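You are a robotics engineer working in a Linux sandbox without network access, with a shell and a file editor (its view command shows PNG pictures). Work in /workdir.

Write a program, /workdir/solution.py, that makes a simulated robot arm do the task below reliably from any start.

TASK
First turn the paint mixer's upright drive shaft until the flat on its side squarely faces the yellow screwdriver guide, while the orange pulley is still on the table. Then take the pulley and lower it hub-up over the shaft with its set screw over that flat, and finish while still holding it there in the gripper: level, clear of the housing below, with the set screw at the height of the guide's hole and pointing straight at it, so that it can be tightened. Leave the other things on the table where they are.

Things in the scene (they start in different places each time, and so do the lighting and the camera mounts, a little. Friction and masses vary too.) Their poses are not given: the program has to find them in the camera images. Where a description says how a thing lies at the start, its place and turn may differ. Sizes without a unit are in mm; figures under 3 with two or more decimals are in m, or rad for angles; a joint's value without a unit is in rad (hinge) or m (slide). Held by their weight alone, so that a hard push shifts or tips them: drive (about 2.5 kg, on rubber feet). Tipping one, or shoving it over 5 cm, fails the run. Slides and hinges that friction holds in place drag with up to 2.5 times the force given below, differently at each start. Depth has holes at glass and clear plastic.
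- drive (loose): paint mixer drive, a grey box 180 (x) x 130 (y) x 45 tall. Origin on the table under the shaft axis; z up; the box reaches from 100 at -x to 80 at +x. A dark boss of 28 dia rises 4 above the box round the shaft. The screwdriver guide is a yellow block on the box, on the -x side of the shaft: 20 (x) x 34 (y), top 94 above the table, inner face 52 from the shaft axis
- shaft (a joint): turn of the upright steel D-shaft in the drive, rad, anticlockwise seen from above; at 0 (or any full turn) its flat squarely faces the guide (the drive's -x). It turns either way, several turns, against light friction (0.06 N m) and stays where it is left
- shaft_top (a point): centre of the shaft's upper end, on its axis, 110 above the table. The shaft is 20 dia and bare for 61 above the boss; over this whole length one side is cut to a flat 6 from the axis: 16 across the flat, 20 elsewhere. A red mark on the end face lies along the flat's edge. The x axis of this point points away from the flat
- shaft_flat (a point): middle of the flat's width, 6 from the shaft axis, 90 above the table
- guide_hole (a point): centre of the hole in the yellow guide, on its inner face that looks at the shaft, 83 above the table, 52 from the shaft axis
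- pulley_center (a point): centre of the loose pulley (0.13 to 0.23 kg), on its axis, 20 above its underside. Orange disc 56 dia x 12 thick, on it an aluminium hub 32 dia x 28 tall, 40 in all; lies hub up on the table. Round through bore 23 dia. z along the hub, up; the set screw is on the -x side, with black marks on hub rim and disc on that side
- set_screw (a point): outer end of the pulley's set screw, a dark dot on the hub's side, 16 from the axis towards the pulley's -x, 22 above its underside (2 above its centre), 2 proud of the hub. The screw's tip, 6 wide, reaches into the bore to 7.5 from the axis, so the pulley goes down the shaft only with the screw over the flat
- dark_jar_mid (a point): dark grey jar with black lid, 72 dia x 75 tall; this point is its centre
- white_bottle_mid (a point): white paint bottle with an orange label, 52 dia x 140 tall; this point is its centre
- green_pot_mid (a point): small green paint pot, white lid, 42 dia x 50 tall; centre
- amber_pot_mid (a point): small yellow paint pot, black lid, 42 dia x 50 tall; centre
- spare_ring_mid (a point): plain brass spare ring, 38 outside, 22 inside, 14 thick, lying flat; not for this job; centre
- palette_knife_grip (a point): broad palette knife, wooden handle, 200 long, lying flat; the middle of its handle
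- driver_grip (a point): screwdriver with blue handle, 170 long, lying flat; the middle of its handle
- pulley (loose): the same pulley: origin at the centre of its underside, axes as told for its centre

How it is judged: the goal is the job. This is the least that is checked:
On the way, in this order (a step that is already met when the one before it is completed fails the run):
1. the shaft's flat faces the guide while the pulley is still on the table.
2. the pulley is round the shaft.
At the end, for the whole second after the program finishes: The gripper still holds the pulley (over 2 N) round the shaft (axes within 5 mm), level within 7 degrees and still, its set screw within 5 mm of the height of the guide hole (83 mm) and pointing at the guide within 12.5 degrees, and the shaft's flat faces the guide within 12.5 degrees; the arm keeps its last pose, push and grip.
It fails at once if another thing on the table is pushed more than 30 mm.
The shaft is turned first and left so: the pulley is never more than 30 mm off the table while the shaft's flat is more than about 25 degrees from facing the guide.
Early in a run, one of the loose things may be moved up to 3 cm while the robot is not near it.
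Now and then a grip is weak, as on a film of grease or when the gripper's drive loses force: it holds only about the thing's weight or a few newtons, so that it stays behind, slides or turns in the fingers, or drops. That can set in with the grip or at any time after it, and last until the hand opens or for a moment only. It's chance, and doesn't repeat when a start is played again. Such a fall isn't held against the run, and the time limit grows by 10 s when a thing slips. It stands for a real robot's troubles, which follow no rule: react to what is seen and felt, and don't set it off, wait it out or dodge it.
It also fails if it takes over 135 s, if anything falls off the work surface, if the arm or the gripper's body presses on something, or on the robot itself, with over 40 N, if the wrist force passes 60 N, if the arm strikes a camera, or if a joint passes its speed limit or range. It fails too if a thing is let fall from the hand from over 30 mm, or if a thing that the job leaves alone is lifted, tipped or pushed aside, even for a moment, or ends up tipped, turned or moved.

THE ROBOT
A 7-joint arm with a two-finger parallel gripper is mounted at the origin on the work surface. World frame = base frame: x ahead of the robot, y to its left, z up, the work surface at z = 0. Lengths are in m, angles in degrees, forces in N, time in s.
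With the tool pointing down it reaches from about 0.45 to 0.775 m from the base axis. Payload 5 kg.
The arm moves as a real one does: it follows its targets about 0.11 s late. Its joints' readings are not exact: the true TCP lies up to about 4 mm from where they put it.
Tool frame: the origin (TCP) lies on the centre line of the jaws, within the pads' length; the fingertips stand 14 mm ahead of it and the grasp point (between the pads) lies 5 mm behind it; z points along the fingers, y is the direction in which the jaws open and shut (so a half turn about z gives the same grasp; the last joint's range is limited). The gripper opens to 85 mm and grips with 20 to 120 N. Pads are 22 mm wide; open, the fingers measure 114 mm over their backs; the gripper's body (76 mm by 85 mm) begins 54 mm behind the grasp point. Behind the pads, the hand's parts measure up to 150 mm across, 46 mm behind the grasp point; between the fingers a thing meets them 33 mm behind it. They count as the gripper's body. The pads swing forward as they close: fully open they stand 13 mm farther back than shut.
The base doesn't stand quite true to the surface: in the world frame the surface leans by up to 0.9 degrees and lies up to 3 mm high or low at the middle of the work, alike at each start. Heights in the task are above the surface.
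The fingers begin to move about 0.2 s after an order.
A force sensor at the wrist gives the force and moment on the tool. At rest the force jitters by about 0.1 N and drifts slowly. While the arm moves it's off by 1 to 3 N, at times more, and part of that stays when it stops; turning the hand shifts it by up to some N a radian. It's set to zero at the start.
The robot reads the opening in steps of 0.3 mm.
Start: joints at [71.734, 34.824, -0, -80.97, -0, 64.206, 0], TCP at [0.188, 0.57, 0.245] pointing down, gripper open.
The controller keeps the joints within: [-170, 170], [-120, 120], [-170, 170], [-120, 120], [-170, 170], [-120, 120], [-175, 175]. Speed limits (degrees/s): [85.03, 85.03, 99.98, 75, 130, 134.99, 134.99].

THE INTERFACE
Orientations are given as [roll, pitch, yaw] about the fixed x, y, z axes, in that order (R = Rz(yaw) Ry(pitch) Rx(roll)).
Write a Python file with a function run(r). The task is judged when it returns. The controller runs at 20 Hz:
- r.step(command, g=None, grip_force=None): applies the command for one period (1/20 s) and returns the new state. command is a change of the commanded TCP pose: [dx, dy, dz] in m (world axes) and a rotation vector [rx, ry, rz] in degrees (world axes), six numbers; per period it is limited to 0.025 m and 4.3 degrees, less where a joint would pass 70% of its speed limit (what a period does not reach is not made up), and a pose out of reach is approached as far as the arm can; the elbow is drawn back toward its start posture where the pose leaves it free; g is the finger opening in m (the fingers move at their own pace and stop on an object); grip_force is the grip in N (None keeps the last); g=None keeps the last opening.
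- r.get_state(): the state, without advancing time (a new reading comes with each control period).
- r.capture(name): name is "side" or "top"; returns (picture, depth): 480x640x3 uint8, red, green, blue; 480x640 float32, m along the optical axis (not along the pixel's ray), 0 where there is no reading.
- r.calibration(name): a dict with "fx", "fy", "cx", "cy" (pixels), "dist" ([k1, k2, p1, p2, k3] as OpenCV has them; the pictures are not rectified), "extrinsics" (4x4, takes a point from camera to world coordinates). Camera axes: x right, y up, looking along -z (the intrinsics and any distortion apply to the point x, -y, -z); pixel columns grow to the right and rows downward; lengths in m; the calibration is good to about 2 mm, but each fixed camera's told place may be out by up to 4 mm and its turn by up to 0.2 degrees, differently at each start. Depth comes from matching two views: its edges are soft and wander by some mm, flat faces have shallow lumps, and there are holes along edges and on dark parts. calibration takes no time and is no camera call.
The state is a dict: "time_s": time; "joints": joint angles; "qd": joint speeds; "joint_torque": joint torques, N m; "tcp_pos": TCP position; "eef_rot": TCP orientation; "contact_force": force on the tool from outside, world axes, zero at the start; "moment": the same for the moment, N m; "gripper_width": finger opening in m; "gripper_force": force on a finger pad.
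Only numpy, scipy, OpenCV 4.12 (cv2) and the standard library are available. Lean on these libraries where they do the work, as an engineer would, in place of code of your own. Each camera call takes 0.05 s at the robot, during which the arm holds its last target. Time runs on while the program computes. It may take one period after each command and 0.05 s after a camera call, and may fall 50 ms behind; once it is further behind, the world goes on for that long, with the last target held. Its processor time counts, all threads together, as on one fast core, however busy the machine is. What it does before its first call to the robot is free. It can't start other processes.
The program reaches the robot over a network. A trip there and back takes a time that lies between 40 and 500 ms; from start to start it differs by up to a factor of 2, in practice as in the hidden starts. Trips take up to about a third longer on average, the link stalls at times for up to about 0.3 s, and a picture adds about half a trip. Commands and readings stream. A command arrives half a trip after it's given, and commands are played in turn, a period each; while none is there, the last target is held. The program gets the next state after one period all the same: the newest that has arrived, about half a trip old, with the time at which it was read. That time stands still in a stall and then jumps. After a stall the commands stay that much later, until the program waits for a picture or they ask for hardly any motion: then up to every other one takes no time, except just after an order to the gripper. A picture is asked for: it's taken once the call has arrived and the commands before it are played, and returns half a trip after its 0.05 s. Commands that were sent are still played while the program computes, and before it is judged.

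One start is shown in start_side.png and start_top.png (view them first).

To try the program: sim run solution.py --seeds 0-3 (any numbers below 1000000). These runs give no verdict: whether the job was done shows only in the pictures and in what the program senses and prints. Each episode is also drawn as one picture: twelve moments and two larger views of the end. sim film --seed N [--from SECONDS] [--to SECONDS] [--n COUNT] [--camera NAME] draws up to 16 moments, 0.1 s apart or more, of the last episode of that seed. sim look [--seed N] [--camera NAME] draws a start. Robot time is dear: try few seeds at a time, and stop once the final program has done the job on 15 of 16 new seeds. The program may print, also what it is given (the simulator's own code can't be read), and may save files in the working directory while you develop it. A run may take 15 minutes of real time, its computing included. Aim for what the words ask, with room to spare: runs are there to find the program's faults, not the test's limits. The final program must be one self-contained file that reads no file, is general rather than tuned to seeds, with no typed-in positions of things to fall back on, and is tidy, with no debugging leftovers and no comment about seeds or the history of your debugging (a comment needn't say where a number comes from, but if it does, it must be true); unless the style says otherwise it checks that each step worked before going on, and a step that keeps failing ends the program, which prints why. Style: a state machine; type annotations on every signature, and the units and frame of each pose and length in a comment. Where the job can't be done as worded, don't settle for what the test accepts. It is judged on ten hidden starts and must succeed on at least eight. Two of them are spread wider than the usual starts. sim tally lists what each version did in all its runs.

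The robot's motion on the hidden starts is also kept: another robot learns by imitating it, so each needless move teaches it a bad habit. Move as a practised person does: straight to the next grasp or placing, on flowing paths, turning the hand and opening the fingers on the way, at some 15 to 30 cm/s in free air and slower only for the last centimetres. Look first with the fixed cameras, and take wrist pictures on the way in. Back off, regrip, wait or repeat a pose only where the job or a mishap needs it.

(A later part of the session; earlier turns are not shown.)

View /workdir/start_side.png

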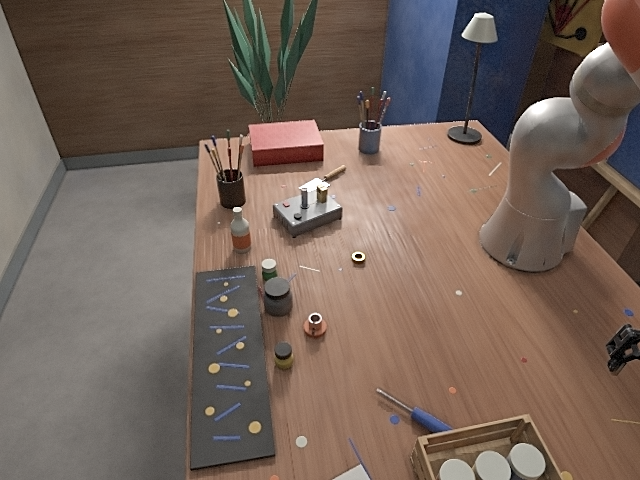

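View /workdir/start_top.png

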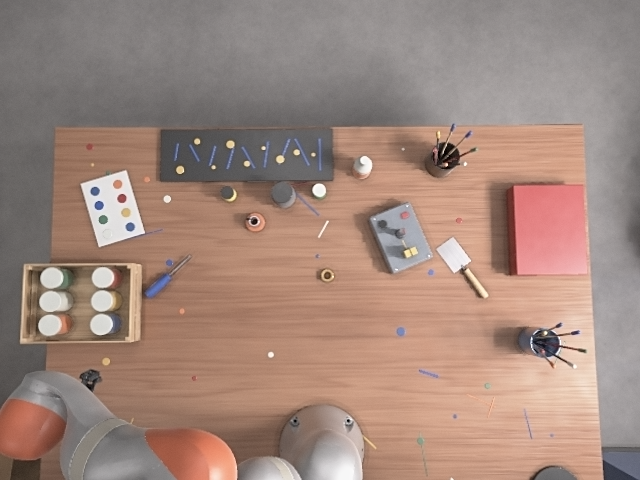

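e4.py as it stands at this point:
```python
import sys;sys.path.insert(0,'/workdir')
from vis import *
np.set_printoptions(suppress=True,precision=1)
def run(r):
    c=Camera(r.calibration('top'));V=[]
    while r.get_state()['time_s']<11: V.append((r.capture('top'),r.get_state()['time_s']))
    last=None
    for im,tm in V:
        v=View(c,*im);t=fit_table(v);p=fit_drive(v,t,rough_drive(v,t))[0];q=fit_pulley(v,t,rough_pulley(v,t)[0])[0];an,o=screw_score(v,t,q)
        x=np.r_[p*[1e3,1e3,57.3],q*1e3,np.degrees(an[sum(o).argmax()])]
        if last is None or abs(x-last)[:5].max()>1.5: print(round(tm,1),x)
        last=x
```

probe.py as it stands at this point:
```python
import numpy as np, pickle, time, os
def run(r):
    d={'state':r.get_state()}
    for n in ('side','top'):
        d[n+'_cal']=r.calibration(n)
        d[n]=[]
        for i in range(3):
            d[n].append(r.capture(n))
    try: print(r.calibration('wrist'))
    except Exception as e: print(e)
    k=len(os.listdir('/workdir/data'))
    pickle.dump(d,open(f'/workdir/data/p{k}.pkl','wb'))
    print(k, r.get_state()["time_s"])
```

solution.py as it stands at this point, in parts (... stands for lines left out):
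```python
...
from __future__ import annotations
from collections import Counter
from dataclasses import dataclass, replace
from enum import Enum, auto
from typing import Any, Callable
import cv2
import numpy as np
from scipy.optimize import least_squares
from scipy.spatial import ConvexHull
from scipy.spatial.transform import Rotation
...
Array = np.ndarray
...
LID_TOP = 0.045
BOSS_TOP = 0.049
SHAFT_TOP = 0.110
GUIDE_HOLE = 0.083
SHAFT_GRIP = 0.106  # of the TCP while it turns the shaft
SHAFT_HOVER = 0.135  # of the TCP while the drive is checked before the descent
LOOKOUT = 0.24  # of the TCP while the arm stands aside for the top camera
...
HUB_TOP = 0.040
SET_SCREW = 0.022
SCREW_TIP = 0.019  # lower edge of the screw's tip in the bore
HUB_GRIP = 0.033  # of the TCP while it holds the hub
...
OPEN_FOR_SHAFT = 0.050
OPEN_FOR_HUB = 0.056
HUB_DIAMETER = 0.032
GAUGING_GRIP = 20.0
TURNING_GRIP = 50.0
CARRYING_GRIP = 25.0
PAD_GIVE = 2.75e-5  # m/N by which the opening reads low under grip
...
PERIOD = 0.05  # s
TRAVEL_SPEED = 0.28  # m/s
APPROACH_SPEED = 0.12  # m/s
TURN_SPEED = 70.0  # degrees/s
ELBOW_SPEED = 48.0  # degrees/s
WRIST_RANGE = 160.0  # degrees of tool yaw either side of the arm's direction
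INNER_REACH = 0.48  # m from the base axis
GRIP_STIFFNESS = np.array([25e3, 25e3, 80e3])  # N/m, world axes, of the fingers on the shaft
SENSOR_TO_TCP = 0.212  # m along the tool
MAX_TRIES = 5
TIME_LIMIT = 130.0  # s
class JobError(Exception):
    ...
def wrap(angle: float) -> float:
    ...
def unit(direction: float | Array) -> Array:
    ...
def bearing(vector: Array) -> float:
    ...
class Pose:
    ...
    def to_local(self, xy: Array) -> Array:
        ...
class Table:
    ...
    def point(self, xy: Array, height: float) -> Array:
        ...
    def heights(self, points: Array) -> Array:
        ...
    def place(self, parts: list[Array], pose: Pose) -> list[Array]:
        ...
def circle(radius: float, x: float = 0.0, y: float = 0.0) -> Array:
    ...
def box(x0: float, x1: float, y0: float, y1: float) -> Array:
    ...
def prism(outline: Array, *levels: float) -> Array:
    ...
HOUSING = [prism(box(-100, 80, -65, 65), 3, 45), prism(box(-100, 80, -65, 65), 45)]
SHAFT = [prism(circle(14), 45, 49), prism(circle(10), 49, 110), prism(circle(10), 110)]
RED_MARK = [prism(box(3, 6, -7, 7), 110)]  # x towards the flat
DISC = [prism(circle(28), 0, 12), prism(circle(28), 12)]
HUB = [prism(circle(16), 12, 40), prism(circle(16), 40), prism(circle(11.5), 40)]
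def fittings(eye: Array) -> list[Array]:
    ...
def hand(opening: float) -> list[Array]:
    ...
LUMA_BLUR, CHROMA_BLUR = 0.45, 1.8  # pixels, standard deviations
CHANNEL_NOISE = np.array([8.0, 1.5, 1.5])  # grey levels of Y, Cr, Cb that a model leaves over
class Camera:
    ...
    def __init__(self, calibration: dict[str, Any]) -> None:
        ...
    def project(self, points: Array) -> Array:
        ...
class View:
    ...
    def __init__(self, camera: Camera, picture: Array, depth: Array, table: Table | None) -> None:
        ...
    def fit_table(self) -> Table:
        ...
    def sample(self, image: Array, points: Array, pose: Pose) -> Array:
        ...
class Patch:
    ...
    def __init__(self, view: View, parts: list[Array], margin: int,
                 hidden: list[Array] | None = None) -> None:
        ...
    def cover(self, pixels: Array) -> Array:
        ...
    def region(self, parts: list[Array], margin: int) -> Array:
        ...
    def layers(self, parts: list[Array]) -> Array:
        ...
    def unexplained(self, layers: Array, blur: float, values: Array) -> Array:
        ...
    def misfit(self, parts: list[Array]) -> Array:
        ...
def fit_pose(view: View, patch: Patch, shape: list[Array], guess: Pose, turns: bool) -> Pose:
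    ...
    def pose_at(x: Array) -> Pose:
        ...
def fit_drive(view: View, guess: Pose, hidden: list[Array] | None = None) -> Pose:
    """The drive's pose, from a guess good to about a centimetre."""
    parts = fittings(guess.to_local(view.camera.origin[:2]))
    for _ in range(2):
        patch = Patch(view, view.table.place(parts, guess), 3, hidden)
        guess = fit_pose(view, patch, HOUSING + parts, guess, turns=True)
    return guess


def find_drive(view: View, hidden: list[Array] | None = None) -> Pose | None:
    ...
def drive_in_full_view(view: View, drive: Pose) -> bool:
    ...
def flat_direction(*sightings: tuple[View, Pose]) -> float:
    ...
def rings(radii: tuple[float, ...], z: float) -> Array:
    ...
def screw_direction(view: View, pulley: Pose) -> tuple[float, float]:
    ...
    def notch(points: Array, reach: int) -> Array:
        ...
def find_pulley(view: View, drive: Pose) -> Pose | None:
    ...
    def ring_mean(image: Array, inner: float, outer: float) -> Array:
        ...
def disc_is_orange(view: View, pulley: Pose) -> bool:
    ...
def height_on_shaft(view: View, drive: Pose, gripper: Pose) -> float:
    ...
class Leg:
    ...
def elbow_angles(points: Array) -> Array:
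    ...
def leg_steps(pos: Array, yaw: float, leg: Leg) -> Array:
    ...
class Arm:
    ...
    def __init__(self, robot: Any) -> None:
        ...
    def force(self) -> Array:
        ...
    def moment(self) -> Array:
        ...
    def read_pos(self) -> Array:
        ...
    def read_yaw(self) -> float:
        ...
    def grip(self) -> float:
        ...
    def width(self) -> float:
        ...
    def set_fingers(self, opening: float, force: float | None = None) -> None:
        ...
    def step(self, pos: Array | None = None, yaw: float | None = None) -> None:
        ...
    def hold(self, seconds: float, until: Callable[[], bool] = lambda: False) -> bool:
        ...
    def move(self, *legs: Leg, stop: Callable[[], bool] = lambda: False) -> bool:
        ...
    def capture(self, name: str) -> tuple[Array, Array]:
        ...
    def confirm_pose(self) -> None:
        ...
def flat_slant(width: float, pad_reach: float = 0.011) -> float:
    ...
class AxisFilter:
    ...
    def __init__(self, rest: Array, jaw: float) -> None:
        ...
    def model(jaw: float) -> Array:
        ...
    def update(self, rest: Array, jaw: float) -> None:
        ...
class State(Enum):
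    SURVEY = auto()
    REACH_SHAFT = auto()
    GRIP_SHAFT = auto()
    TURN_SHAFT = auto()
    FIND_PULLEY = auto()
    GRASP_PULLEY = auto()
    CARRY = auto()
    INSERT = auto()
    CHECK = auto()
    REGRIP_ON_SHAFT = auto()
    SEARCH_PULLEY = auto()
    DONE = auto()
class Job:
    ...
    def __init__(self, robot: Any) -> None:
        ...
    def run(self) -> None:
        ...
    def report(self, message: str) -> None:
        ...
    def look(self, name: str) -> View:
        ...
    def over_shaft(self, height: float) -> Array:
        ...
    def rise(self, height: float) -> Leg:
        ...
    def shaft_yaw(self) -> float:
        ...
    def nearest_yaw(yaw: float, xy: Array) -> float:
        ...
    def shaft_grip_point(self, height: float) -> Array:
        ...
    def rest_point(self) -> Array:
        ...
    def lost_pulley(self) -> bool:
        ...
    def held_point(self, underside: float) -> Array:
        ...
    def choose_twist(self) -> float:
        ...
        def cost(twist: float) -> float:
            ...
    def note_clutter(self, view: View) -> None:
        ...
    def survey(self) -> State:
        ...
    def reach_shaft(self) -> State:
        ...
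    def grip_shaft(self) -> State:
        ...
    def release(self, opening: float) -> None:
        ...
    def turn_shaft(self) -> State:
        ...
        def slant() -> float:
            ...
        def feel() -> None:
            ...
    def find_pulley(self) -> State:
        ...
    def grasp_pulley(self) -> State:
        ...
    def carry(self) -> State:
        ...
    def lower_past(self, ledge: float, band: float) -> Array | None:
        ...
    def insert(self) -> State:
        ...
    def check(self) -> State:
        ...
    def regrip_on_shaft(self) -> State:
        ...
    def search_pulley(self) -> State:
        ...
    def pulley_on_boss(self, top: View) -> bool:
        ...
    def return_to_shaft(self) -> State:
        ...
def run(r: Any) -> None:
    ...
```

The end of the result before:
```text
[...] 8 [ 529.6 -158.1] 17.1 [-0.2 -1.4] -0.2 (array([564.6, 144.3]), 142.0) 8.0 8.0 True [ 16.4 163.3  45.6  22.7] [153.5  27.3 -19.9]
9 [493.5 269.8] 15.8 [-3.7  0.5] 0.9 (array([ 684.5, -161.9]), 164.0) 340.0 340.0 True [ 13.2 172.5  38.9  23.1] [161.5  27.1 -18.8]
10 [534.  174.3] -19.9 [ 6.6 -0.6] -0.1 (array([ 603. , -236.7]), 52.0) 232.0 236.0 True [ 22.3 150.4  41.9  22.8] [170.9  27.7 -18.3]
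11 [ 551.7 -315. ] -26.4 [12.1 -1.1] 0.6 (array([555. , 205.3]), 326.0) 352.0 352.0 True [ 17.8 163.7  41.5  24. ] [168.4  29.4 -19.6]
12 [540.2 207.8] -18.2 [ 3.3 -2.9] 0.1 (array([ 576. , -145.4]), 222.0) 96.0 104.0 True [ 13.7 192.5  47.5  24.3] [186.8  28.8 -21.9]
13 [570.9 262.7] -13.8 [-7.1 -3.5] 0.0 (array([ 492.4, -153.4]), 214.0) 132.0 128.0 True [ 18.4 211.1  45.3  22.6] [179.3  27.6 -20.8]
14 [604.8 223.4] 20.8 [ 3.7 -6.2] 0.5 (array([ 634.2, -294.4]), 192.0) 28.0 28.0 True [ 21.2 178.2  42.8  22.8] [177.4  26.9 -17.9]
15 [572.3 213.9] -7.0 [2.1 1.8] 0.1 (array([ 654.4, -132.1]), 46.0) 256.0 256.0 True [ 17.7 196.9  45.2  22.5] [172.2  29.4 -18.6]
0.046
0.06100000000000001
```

```bash
cd /workdir; python3 - <<'E'
s=open('solution.py').read()
s=s.replace("""    for _ in range(2):
        patch = Patch(view, view.table.place(parts, guess), 3, hidden)
        guess = fit_pose(view, patch, HOUSING + parts, guess, turns=True)
    return guess
""","""    for _ in range(5):
        patch = Patch(view, view.table.place(parts, guess), 3, hidden)
        last, guess = guess, fit_pose(view, patch, HOUSING + parts, guess, turns=True)
        if np.linalg.norm(guess.xy - last.xy) < 0.001 and abs(guess.yaw - last.yaw) < 0.7:
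            break
    return guess
""")
open('solution.py','w').write(s)
E
cat > dev.py <<'E'
import sys;sys.path.insert(0,'/workdir')
import solution as S
from solution import *
import pickle,os,time
np.set_printoptions(suppress=True,linewidth=200,precision=2)
TRUTH=True;SKIPCHECK=True;HOVERPIC=True
class Rec:
    def __init__(s,r): s.r=r;s.log=[];s.pics=[];s.job=None;s.tag='';s.hook=None
    def get_state(s): return s.r.get_state()
    def calibration(s,n): return s.r.calibration(n)
    def step(s,c,g=None,f=None):
        if s.hook: g,f=s.hook(g,f)
        st=s.r.step(c,g,f);s.log.append(dict(st,cp=s.job.arm.pos+c[:3],tag=s.tag,g=g));return st
    def capture(s,n):
        c=s.r.capture(n);j=s.job;s.pics.append((n,s.tag,c,j.arm.pos.copy(),j.arm.yaw,{k:v for k,v in j.__dict__.items() if k not in('arm','cameras','clutter') and not callable(v)}));return c
def truth(j,T):
    a=j.arm;a.hold(1);p0=a.pos.copy();F0=a.force;yaw=a.yaw;T['p0']=p0
    def probe(d,v,thr,mx):
        while abs((a.force-F0)@d)<thr and np.linalg.norm(a.pos-p0)<mx: a.step(a.pos+d*v*.05)
        x=(a.read_pos-p0)@d;a.move(Leg(p0,yaw,.03));a.hold(.9);return x*1e3
    T['x']=[probe(np.r_[s*unit(j.drive_top.yaw),0],.003,1.5,.004) for s in(1,-1)]
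    a.move(Leg(p0-[0,0,.006],yaw,.05))
    while (a.force-F0)[2]<3 and p0[2]-a.pos[2]<.02: a.step(a.pos-[0,0,.00012])
    T['h']=(p0[2]-a.read_pos[2])*1e3+49-.1
    a.move(Leg(a.read_pos+[0,0,.0005],yaw));j.release(.05)
    j.flat=j.drive_top.yaw+180;y=j.nearest_yaw(j.drive_top.yaw+90,j.axis)
    a.move(Leg(j.over_shaft(.109),yaw,.1),Leg(j.shaft_grip_point(.109),y));a.hold(.8);M=a.moment[2];j.free_force=a.force;a.set_fingers(0,20)
    for i in range(45): a.step(a.pos+.4*(j.rest_point()-a.pos) if a.grip>1 else None)
    T['flat']=np.sign(a.moment[2]-M)*flat_slant(a.width)
    print('TRUTH screw height err %.1f  free +x %.1f -x %.1f  flat %.1f (Mz %.2f)'%(T['h']-61,*T['x'],T['flat'],a.moment[2]-M))
def run(r):
    R=Rec(r);j=R.job=Job(R);T={}
    for st in State:
        n=st.name.lower()
        if hasattr(j,n):
            def w(f=getattr(j,n),n=n):
                R.tag=n;T.setdefault('times',[]).append((n,round(j.arm.state['time_s'],1)))
                if n=='insert' and HOVERPIC: j.look('side')
                if n=='check' and SKIPCHECK: j.arm.hold(.15);j.look('side');return State.DONE
                return f()
            setattr(j,n,w)
    if 'setup' in globals(): setup(j,R)
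    try:
        j.run();j.report('done');print(T['times']);R.tag='truth'
        if TRUTH: truth(j,T)
    except JobError as e: j.report('stopped: %s'%e)
    finally:
        k=len([f for f in os.listdir('/workdir/data') if f[:3]=='run']);print('run',k)
        pickle.dump(dict(cal={n:r.calibration(n) for n in('top','side')},pics=R.pics,log=R.log,T=T),open('/workdir/data/run%d.pkl'%k,'wb'))
E
time sim run dev.py --seeds 2-5
```

```text
seed 2: ran (42.02 s, 0.48 s of it while the program computed)
  peaks (forces smoothed over 0.04 s; joint_speed as a share of its limit): {'wrist_N': 28.72, 'joint_speed': 0.55}
  printed:
      1.0 s  drive at [ 0.46 -0.32], pulley at [0.6  0.19], flat -141 degrees from the guide
      8.1 s  the flat slants 5 degrees to the pad (0.09 N m)
     11.3 s  turned the shaft by 136 degrees
     12.0 s  the pulley has moved by [ 9.4 27.4] mm
     16.1 s  the red mark lies 3 degrees from the guide
     27.1 s  done
    [('survey', 0.0), ('reach_shaft', 1.0), ('grip_shaft', 6.0), ('turn_shaft', 8.1), ('find_pulley', 11.3), ('grasp_pulley', 12.0), ('carry', 16.2), ('insert', 19.9), ('check', 26.3)]
    TRUTH screw height err -1.4  free +x -0.3 -x 0.2  flat -3.0 (Mz -0.11)
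    run 1
seed 3: ran (41.55 s, 0.55 s of it while the program computed)
  peaks (forces smoothed over 0.04 s; joint_speed as a share of its limit): {'wrist_N': 26.77, 'joint_speed': 0.49}
  printed:
      1.0 s  drive at [0.55 0.28], pulley at [ 0.69 -0.15], flat 138 degrees from the guide
      6.3 s  the flat slants 12 degrees to the pad (0.07 N m)
      9.8 s  turned the shaft by -150 degrees
     14.1 s  the drive has moved by [-20.3   0.7] mm
     14.1 s  the red mark lies 6 degrees from the guide
     25.4 s  done
    [('survey', 0.0), ('reach_shaft', 1.0), ('grip_shaft', 4.2), ('turn_shaft', 6.3), ('find_pulley', 9.8), ('grasp_pulley', 10.4), ('carry', 14.3), ('insert', 18.0), ('check', 24.6)]
    TRUTH screw height err -1.5  free +x 1.8 -x 0.6  flat -2.9 (Mz -0.05)
    run 2
seed 4: ran (46.53 s, 0.59 s of it while the program computed)
  peaks (forces smoothed over 0.04 s; joint_speed as a share of its limit): {'wrist_N': 38.24, 'joint_speed': 0.48}
  printed:
      1.3 s  drive at [0.5  0.18], pulley at [ 0.59 -0.17], flat 134 degrees from the guide
      7.1 s  the flat slants 15 degrees to the pad (0.08 N m)
     10.6 s  turned the shaft by -149 degrees
     15.0 s  the drive has moved by [-9.7 17.2] mm
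     15.0 s  the red mark lies 6 degrees from the guide
     23.4 s  the pulley met the shaft [10. -6.] mm from its axis
     30.1 s  done
    [('survey', 0.0), ('reach_shaft', 1.3), ('grip_shaft', 4.9), ('turn_shaft', 7.1), ('find_pulley', 10.6), ('grasp_pulley', 11.5), ('carry', 15.1), ('insert', 20.4), ('check', 29.1)]
    TRUTH screw height err 0.1  free +x 0.3 -x -0.0  flat -5.0 (Mz -0.10)
    run 3
seed 5: ran (37.39 s, 0.52 s of it while the program computed)
  peaks (forces smoothed over 0.04 s; joint_speed as a share of its limit): {'wrist_N': 30.02, 'joint_speed': 0.49}
  printed:
      0.8 s  drive at [0.41 0.28], pulley at [ 0.64 -0.18], flat -28 degrees from the guide
      5.0 s  the flat slants -12 degrees to the pad (-0.08 N m)
      6.6 s  turned the shaft by 39 degrees
     10.9 s  the drive has moved by [ 18.8 -13.8] mm
     10.9 s  the red mark lies 24 degrees from the guide
     21.2 s  done
    [('survey', 0.0), ('reach_shaft', 0.8), ('grip_shaft', 3.5), ('turn_shaft', 5.0), ('find_pulley', 6.6), ('grasp_pulley', 7.1), ('carry', 11.1), ('insert', 14.5), ('check', 20.6)]
    TRUTH screw height err -0.0  free +x 2.3 -x 0.3  flat -2.8 (Mz -0.00)
    run 0
seed 2 drawn, picture: /workdir/pics/film_35_2.png
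seed 3 drawn, picture: /workdir/pics/film_35_3.png
seed 4 drawn, picture: /workdir/pics/film_35_4.png
seed 5 drawn, picture: /workdir/pics/film_35_5.png
4 run

real	1m4.094s
user	0m0.028s
sys	0m0.012s
```

```bash
cd /workdir; cat > lg.py <<'E'
import pickle,sys,numpy as np
np.set_printoptions(suppress=True,linewidth=200,precision=2)
d=pickle.load(open(f'data/run{sys.argv[1]}.pkl','rb'));L=d['log']
if len(sys.argv)==2:
    print({t:round(max(np.linalg.norm(l['contact_force']) for l in L if l['tag']==t)) for t in dict.fromkeys(l['tag'] for l in L)})
else:
  for l in [l for l in L if l['tag'] in sys.argv[2].split(',')][::int(sys.argv[3])]:
    print(l['tag'][:7],'%.2f'%l['time_s'],np.round(l['cp']*1e3,1),np.round((l['tcp_pos']-l['cp'])*1e3,1),'y %.0f'%l['eef_rot'][2],'F',np.round(l['contact_force'],1),'M',np.round(l['moment'],2),'w %.1f %.0f'%(l['gripper_width']*1e3,l['gripper_force']))
E
for k in 0 1 2 3; do python3 lg.py $k; done; python3 lg.py 1 insert 4; python3 lg.py 3 insert 4; python3 lg.py 3 grip_shaft 2
cat > e4.py <<'E'
import sys;sys.path.insert(0,'/workdir')
from solution import *
np.set_printoptions(suppress=True,precision=1)
def run(r):
    c=Camera(r.calibration('top'));V=[(r.capture('top'),0)];a=Arm(r);r.capture('side');t0=r.get_state()['time_s']
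    a.move(Leg(a.pos+[.1,-.05,0],a.yaw))
    while r.get_state()['time_s']<12: V.append((r.capture('top'),r.get_state()['time_s']-t0));a.hold(.3)
    last=None;p=None
    for im,tm in V:
        v=View(c,*im,None);p=find_drive(v);q=find_pulley(v,p)
        x=np.r_[p.xy*1e3,p.yaw,q.xy*1e3,q.yaw]
        if last is None or abs(x-last)[:5].max()>1.5: print(round(tm,1),x)
        last=x
E
sim run e4.py --seeds 16-23 | grep -v -e peaks -e drawn -e printed
```

```text
{'reach_shaft': 3, 'grip_shaft': 9, 'turn_shaft': 7, 'find_pulley': 0, 'grasp_pulley': 3, 'carry': 4, 'insert': 3, 'check': 3, 'truth': 31}
{'reach_shaft': 3, 'grip_shaft': 30, 'turn_shaft': 8, 'find_pulley': 0, 'grasp_pulley': 8, 'carry': 6, 'insert': 7, 'check': 6, 'truth': 30}
{'reach_shaft': 3, 'grip_shaft': 6, 'turn_shaft': 6, 'find_pulley': 1, 'grasp_pulley': 16, 'carry': 4, 'insert': 2, 'check': 2, 'truth': 27}
{'reach_shaft': 3, 'grip_shaft': 8, 'turn_shaft': 7, 'find_pulley': 2, 'grasp_pulley': 4, 'carry': 5, 'insert': 15, 'check': 4, 'truth': 38}
insert 20.58 [ 458.8 -323.4  148.1] [0.  0.  1.6] y -23 F [-0.8 -0.3 -2.3] M [-0.   -0.01 -0.01] w 30.4 25
insert 20.77 [ 458.8 -323.4  144.6] [0.  0.  5.2] y -23 F [-0.8 -0.3 -2.2] M [-0.01 -0.01 -0.01] w 30.4 25
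insert 20.99 [ 458.8 -323.4  143.4] [0.  0.  5.5] y -23 F [-0.7 -0.4 -1.8] M [-0.   -0.01 -0.01] w 30.4 25
insert 21.18 [ 458.8 -323.4  143.1] [-0.   0.   2.4] y -23 F [-1.1 -0.2 -2.1] M [-0.01 -0.01 -0.01] w 30.4 25
insert 21.39 [ 458.8 -323.4  142.4] [-0.   0.   1.2] y -23 F [-0.9 -0.3 -2.3] M [-0.01 -0.   -0.01] w 30.4 25
insert 21.59 [ 458.8 -323.4  141.4] [-0.   0.   1.7] y -23 F [-0.9 -0.4 -2. ] M [-0.01 -0.01 -0.01] w 30.4 25
insert 21.79 [ 458.8 -323.4  140.8] [-0.   0.   1.8] y -23 F [-1.  -0.4 -1.5] M [-0.01  0.02 -0.01] w 30.4 25
insert 21.96 [ 458.8 -323.4  140.1] [-0.1  0.   1.7] y -23 F [-1.6 -0.8 -1.9] M [-0.06  0.17 -0.  ] w 30.4 25
insert 22.18 [ 458.8 -323.4  139.3] [-0.1 -0.   1.6] y -23 F [-1.8 -0.6 -1.7] M [-0.07  0.22 -0.01] w 30.4 25
insert 22.38 [ 458.8 -323.4  138.6] [-0.1  0.   1.7] y -23 F [-1.8 -0.8 -1.8] M [-0.08  0.24 -0.01] w 30.4 25
insert 22.59 [ 458.8 -323.4  137.9] [-0.1  0.   1.6] y -23 F [-1.9 -0.9 -1.8] M [-0.09  0.27 -0.01] w 30.4 25
insert 22.80 [ 458.8 -323.4  137.1] [-0.1  0.   1.6] y -23 F [-2.2 -0.9 -1.7] M [-0.09  0.28 -0.01] w 30.4 25
insert 22.98 [ 458.8 -323.4  134.1] [-0.1  0.   4. ] y -23 F [-2.2 -0.7 -1.7] M [-0.1   0.29 -0.01] w 30.4 25
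insert 23.19 [ 458.8 -323.4  127.1] [-0.1 -0.  10.2] y -23 F [-2.1 -0.9 -1.6] M [-0.1   0.3  -0.01] w 30.4 25
insert 23.39 [ 458.8 -323.4  124.9] [-0.1 -0.  11.1] y -23 F [-2.4 -0.3 -0.5] M [-0.09  0.38 -0.01] w 30.4 25
insert 23.59 [ 458.8 -323.4  124.2] [-0.1  0.   4.5] y -23 F [-1.7 -0.8 -1.7] M [-0.12  0.29 -0.01] w 30.4 25
insert 23.79 [ 458.8 -323.4  123.9] [-0.1  0.   1.5] y -23 F [-2.3 -0.8 -1.4] M [-0.13  0.3  -0.01] w 30.4 25
insert 23.98 [ 458.8 -323.4  122.9] [-0.1 -0.   1.5] y -23 F [-2.4 -1.  -1.7] M [-0.13  0.31 -0.02] w 30.4 25
insert 24.19 [ 458.8 -323.4  122.1] [-0.1 -0.   1.9] y -23 F [-2.2 -0.9 -1. ] M [-0.12  0.32 -0.01] w 30.4 25
insert 24.39 [ 458.8 -323.4  121.6] [-0.1 -0.   1.6] y -23 F [-2.6 -0.7  3.8] M [-0.06  0.43 -0.01] w 30.4 25
insert 24.58 [ 458.8 -323.4  120.8] [-0.4  0.2  1.4] y -23 F [-4.6  1.1 -1.4] M [ 0.34  0.82 -0.01] w 30.4 25
insert 24.77 [ 458.8 -323.4  119.9] [-0.4  0.2  1.8] y -23 F [-4.9  1.4 -1.3] M [ 0.38  0.88 -0.01] w 30.4 25
insert 24.98 [ 458.8 -323.4  119.3] [-0.4  0.2  1.7] y -23 F [-5.2  1.7 -1.1] M [ 0.42  0.94 -0.01] w 30.4 25
insert 25.19 [ 458.8 -323.4  118.6] [-0.4  0.2  1.4] y -23 F [-5.3  1.7 -1.3] M [ 0.44  0.98 -0.02] w 30.4 25
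insert 25.40 [ 458.8 -323.4  117.7] [-0.4  0.2  1.6] y -23 F [-5.5  1.8 -1.2] M [ 0.45  1.   -0.02] w 30.4 25
insert 25.58 [ 458.8 -323.4  116.7] [-0.4  0.2  2.1] y -23 F [-5.6  1.8 -1.1] M [ 0.46  1.03 -0.02] w 30.4 25
insert 25.78 [ 458.8 -323.4  110.1] [-0.4  0.3  7.7] y -23 F [-5.7  1.9 -1.2] M [ 0.46  1.04 -0.02] w 30.4 25
insert 25.97 [ 458.8 -323.4  100.3] [-0.5  0.3 16.9] y -23 F [-5.8  1.8 -0.9] M [ 0.47  1.06 -0.01] w 30.4 25
insert 26.18 [ 458.8 -323.4   93.6] [-0.4  0.2 19.5] y -23 F [-6.   1.7 -1.1] M [ 0.47  1.06 -0.02] w 30.4 25
insert 21.25 [494.  195.7 141.9] [-0.  -0.1  1.7] y 178 F [ 2.1 -0.  -1.7] M [-0.   -0.07 -0.02] w 30.4 25
insert 21.41 [494.  195.7 138.4] [-0.  -0.   5.2] y 178 F [ 2.   0.  -1.7] M [-0.   -0.07 -0.01] w 30.4 25
insert 21.62 [494.  195.7 137.3] [-0.  -0.   6.3] y 178 F [ 2.1  0.  -1.7] M [-0.   -0.07 -0.01] w 30.4 25
insert 21.85 [494.  195.7 136.9] [-0.  -0.   3.6] y 178 F [ 1.7  0.  -2. ] M [-0.   -0.07 -0.01] w 30.4 25
insert 22.03 [494.  195.7 136.6] [-0.1 -0.1  1.5] y 178 F [ 2.3  0.4 -1.9] M [-0.   -0.07 -0.01] w 30.4 25
insert 22.25 [494.  195.7 135.7] [-0.  -0.1  1.4] y 178 F [ 2.2  0.2 -1.8] M [-0.   -0.07 -0.01] w 30.4 25
insert 22.44 [494.  195.7 134.9] [-0.  -0.1  1.9] y 178 F [ 2.1  0.1 -1.7] M [-0.01 -0.07 -0.01] w 30.4 25
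insert 22.64 [494.  195.7 134.5] [-0.  -0.   1.9] y 178 F [ 2.1  0.  -1.7] M [ 0.   -0.07 -0.01] w 30.4 25
insert 22.86 [494.  195.7 134. ] [-0.  -0.1  1.6] y 178 F [ 2.  -0.1 -1.8] M [-0.01 -0.07 -0.02] w 30.4 25
insert 23.06 [494.  195.7 133.2] [-0.  -0.   1.7] y 178 F [ 1.2 -0.3  3.3] M [-0.11  0.09 -0.02] w 30.4 25
insert 23.21 [494.  195.7 135.2] [ 0.  -0.  -0.5] y 178 F [ 0.2 -0.6  8.2] M [-0.21  0.29 -0.03] w 30.4 26
insert 23.45 [494.1 195.6 135.8] [ 0.1  0.2 -1.5] y 178 F [ 2.1 -1.6 11. ] M [-0.42 -0.17 -0.03] w 30.4 26
insert 23.59 [495.1 195.  135.8] [-0.6  0.5 -2.3] y 178 F [ 7.3 -3.2 -0.3] M [-0.73 -1.27 -0.01] w 30.4 25
insert 23.84 [495.1 195.  133.2] [-0.9  0.5  1.7] y 178 F [ 3.6 -0.2 -0.7] M [-0.06 -0.31 -0.01] w 30.4 25
insert 24.06 [495.1 195.  133. ] [-0.9  0.5  2.7] y 178 F [ 2.1  0.1 -1.6] M [-0.   -0.06 -0.01] w 30.4 25
insert 24.26 [495.1 195.  133. ] [-0.1  0.   2.6] y 178 F [ 2.  -0.1 -1.3] M [-0.01 -0.07 -0.01] w 30.4 25
insert 24.39 [495.1 195.  132.6] [-0.  -0.1  1.3] y 178 F [ 2.   0.  -2.2] M [-0.01 -0.09 -0.01] w 30.4 25
insert 24.65 [495.1 195.  131.3] [-0.  -0.1  1.6] y 178 F [ 2.2  0.  -1.8] M [-0.02 -0.1  -0.01] w 30.4 25
insert 24.82 [495.1 195.  130.8] [ 0.  -0.1  2.2] y 178 F [ 2.2 -0.1 -1.7] M [-0.01 -0.1  -0.01] w 30.4 25
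insert 25.04 [495.1 195.  130.6] [-0.  0.  2.] y 178 F [ 2.2 -0.3 -1.8] M [-0.01 -0.1  -0.01] w 30.4 25
insert 25.26 [495.1 195.  125.3] [ 0.  -0.1  6. ] y 178 F [ 2.2 -0.  -1.9] M [-0.02 -0.12 -0.01] w 30.4 25
insert 25.45 [495.1 195.  120.1] [-0.  -0.  10.6] y 178 F [ 2.2 -0.  -1.8] M [-0.02 -0.13 -0.01] w 30.4 25
insert 25.65 [495.1 195.  118.5] [ 0.  -0.1 12. ] y 178 F [ 2.3 -0.3 -1.8] M [-0.02 -0.13 -0.02] w 30.4 25
insert 25.85 [495.1 195.  118. ] [ 0.  -0.1  7.3] y 178 F [ 2.6 -0.8 -2.3] M [-0.04 -0.18 -0.01] w 30.4 25
insert 26.06 [495.1 195.  117.8] [ 0.  -0.1  2.2] y 178 F [ 3.  -0.2 -1.9] M [-0.06 -0.25 -0.01] w 30.4 25
insert 26.22 [495.1 195.  117.3] [ 0.  -0.   1.4] y 178 F [ 2.7 -0.2 -1.7] M [-0.06 -0.25 -0.02] w 30.4 25
insert 26.45 [495.1 195.  116.3] [ 0.1 -0.   1.7] y 178 F [ 2.7 -0.3 -1.7] M [-0.06 -0.25 -0.01] w 30.4 25
insert 26.63 [495.1 195.  115.8] [ 0.1 -0.1  2.1] y 178 F [ 2.8 -0.3 -1.6] M [-0.06 -0.25 -0.01] w 30.4 25
insert 26.83 [495.1 195.  115.4] [ 0.  -0.1  1.9] y 178 F [ 2.9 -0.2 -1.6] M [-0.06 -0.25 -0.  ] w 30.4 25
insert 27.05 [495.1 195.  114.8] [ 0.1 -0.1  1.5] y 178 F [ 2.8 -0.3 -1.5] M [-0.07 -0.27 -0.01] w 30.4 25
insert 27.24 [495.1 195.  114. ] [ 0.  -0.1  1.7] y 178 F [ 2.9 -0.3 -1.5] M [-0.06 -0.27 -0.01] w 30.4 25
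insert 27.43 [495.1 195.  113.4] [ 0.  -0.   1.9] y 178 F [ 3.1 -0.2 -1.6] M [-0.07 -0.28 -0.01] w 30.4 25
insert 27.63 [495.1 195.  113. ] [ 0.1 -0.   1.9] y 178 F [ 2.8 -0.4 -1.3] M [-0.07 -0.28 -0.02] w 30.4 25
insert 27.85 [495.1 195.  112.3] [ 0.  -0.1  1.6] y 178 F [ 3.1 -0.6 -1.4] M [-0.08 -0.3  -0.02] w 30.4 25
insert 28.02 [495.1 195.  111.6] [ 0.1 -0.1  1.9] y 178 F [ 3.  -0.4 -1.5] M [-0.09 -0.3  -0.01] w 30.4 25
insert 28.26 [495.1 195.  111.2] [ 0.1 -0.   1.7] y 178 F [ 3.  -0.5 -1.5] M [-0.09 -0.31 -0.01] w 30.4 25
insert 28.46 [495.1 195.  108. ] [ 0.1 -0.   4.3] y 178 F [ 3.2 -0.5 -1.4] M [-0.09 -0.31 -0.02] w 30.4 25
insert 28.64 [495.1 195.   98.9] [ 0.1 -0.1 12.7] y 178 F [ 3.1 -0.6 -1.2] M [-0.1  -0.32 -0.02] w 30.4 25
insert 28.86 [495.1 195.   89.9] [ 0.1 -0.1 21.1] y 178 F [ 3.2 -0.4 -1.2] M [-0.1  -0.31 -0.02] w 30.4 25
insert 29.04 [495.1 195.   86.7] [ 0.1 -0.1 21.2] y 178 F [ 2.9 -0.4 -0.9] M [-0.11 -0.31 -0.01] w 30.4 25
grip_sh 5.04 [501.5 179.8 127.2] [ 0.  -0.   0.5] y 42 F [-0.2  0.7 -0.1] M [ 0.02  0.01 -0.  ] w 49.9 0
grip_sh 5.14 [501.5 179.8 121.4] [ 0.  -0.   6.3] y 42 F [-0.1  0.8  0. ] M [ 0.03  0.   -0.01] w 49.9 0
grip_sh 5.22 [501.5 179.8 110.3] [ 0.  -0.  17.4] y 42 F [-0.1  0.8 -0. ] M [ 0.02  0.   -0.01] w 49.9 0
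grip_sh 5.34 [501.5 179.8 101.1] [ 0.  -0.  26.6] y 42 F [-0.1  0.7 -0. ] M [ 0.02  0.01 -0.  ] w 49.9 0
grip_sh 5.38 [501.5 179.8  98.7] [ 0. -0. 29.] y 42 F [-0.2  0.8 -0. ] M [ 0.02  0.   -0.01] w 49.9 0
grip_sh 5.54 [501.5 179.8  98.7] [-0.   0.  28.5] y 42 F [-0.1  0.6  0.4] M [ 0.02  0.01 -0.01] w 49.9 0
grip_sh 5.62 [501.5 179.8  98.7] [ 0.2  0.  26. ] y 42 F [0.  0.9 1.4] M [ 0.02  0.01 -0.01] w 49.9 0
grip_sh 5.74 [501.5 179.8  98.7] [ 0.1 -0.  16.2] y 42 F [0.7 0.3 1.2] M [ 0.01  0.   -0.  ] w 49.9 0
grip_sh 5.85 [501.5 179.8  98.7] [ 0. -0.  6.] y 42 F [-0.8  0.4 -1.4] M [ 0.01  0.01 -0.  ] w 49.9 0
grip_sh 5.91 [501.5 179.8  98.7] [-0.1 -0.1  2.3] y 42 F [-0.5  0.5 -1.3] M [ 0.02  0.01 -0.01] w 49.9 0
grip_sh 6.03 [501.5 179.8  98.7] [-0.1 -0.1  0.1] y 42 F [-0.2  0.6 -0.3] M [ 0.02  0.   -0.  ] w 49.9 0
grip_sh 6.11 [501.5 179.8  98.7] [ 0.  -0.1 -0. ] y 42 F [-0.1  0.7 -0.2] M [ 0.02 -0.   -0.  ] w 48.5 0
grip_sh 6.22 [501.5 179.8  98.7] [-0. -0. -0.] y 42 F [-0.1  0.8 -0. ] M [0.02 0.   0.  ] w 31.9 0
grip_sh 6.34 [501.5 179.8  98.7] [ 0.6 -0.5  0.2] y 42 F [-0.2  2.2  6.1] M [-0.06 -0.16  0.11] w 17.2 23
grip_sh 6.44 [501.9 179.5  98.9] [0.1 0.  0.1] y 42 F [ 3.8 -4.   5.3] M [-1.03 -0.86  0.09] w 17.2 22
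grip_sh 6.54 [502.1 179.4  98.9] [-0.1  0.1 -0. ] y 42 F [ 3.8 -4.1  5.1] M [-1.03 -0.87  0.1 ] w 17.2 22
grip_sh 6.65 [502.1 179.3  99. ] [-0.1  0.2  0. ] y 42 F [ 3.8 -4.   5.1] M [-1.04 -0.87  0.1 ] w 17.2 22
grip_sh 6.74 [502.1 179.3  99. ] [-0.2  0.2 -0.1] y 42 F [ 3.8 -4.   5.1] M [-1.04 -0.87  0.1 ] w 17.2 22
grip_sh 6.83 [502.1 179.3  98.9] [-0.1  0.2 -0. ] y 42 F [ 3.8 -4.1  4.9] M [-1.03 -0.88  0.1 ] w 17.2 22
grip_sh 6.95 [502.1 179.3  98.9] [-0.1  0.1  0. ] y 42 F [ 1.7 -1.9  3.5] M [-0.6  -0.42  0.08] w 17.2 22
grip_sh 7.04 [502.1 179.3  99. ] [-0.  0.  0.] y 42 F [ 0.2 -0.4  2.3] M [-0.27 -0.13  0.08] w 17.2 22
grip_sh 7.13 [502.1 179.3  99. ] [ 0. -0.  0.] y 42 F [-0.5  0.3  2.2] M [-0.1  -0.    0.08] w 17.2 22
seed 16: ran (16.04 s, 1.92 s of it while the program computed)
    0 [ 550.5 -356.6    7.6  517.6  217.9   38. ]
    3.4 [ 551.1 -327.1    7.7  517.5  217.8   38. ]
seed 17: ran (16.02 s, 1.72 s of it while the program computed)
    0 [ 581.8 -181.9   -6.9  434.3  165.6   50. ]
    3.8 [ 581.9 -181.9   -6.9  449.2  182.5   52. ]
seed 18: ran (15.82 s, 1.38 s of it while the program computed)
    0 [ 522.4  109.5  -23.9  585.7 -142.8  -90. ]
    2.5 [ 522.4  109.6  -23.9  601.4 -143.2  -88. ]
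seed 19: ran (15.27 s, 1.62 s of it while the program computed)
    0 [ 471.6  267.7    3.5  519.1 -183.9  146. ]
    1.2 [ 471.8  267.9    3.4  490.5 -183.1  142. ]
seed 20: ran (14.86 s, 1.32 s of it while the program computed)
    0 [ 583.8   75.8    1.8  431.7 -234.6   88. ]
    1.5 [ 583.8   75.9    1.7  431.8 -233.    88. ]
    2.4 [ 583.8   76.     1.7  431.6 -234.7   88. ]
    3.3 [ 583.9   76.     1.6  431.9 -233.    88. ]
    4.2 [ 565.    66.3    2.3  431.9 -233.    88. ]
    5.2 [ 564.9   66.2    2.3  431.6 -234.7   88. ]
    6.1 [ 565.    66.2    2.3  431.9 -233.    88. ]
    7.9 [ 564.9   66.2    2.3  431.6 -234.7   88. ]
    10.7 [ 565.    66.3    2.3  431.9 -233.    88. ]
seed 21: ran (15.3 s, 1.38 s of it while the program computed)
    0 [ 520.6 -163.6  -23.   583.4  230.2   70. ]
    4.6 [ 520.6 -163.6  -23.   604.5  229.2   70. ]
seed 22: ran (15.68 s, 1.68 s of it while the program computed)
    0 [ 567.3  247.     9.1  581.1 -179.7 -142. ]
    4.6 [ 556.6  258.9    8.9  581.1 -179.6 -142. ]
seed 23: ran (15.27 s, 1.71 s of it while the program computed)
    0 [ 608.4 -269.4  -21.7  625.4  306.5  -14. ]
    3.7 [ 608.5 -269.4  -21.7  611.5  297.   -14. ]
8 run
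```

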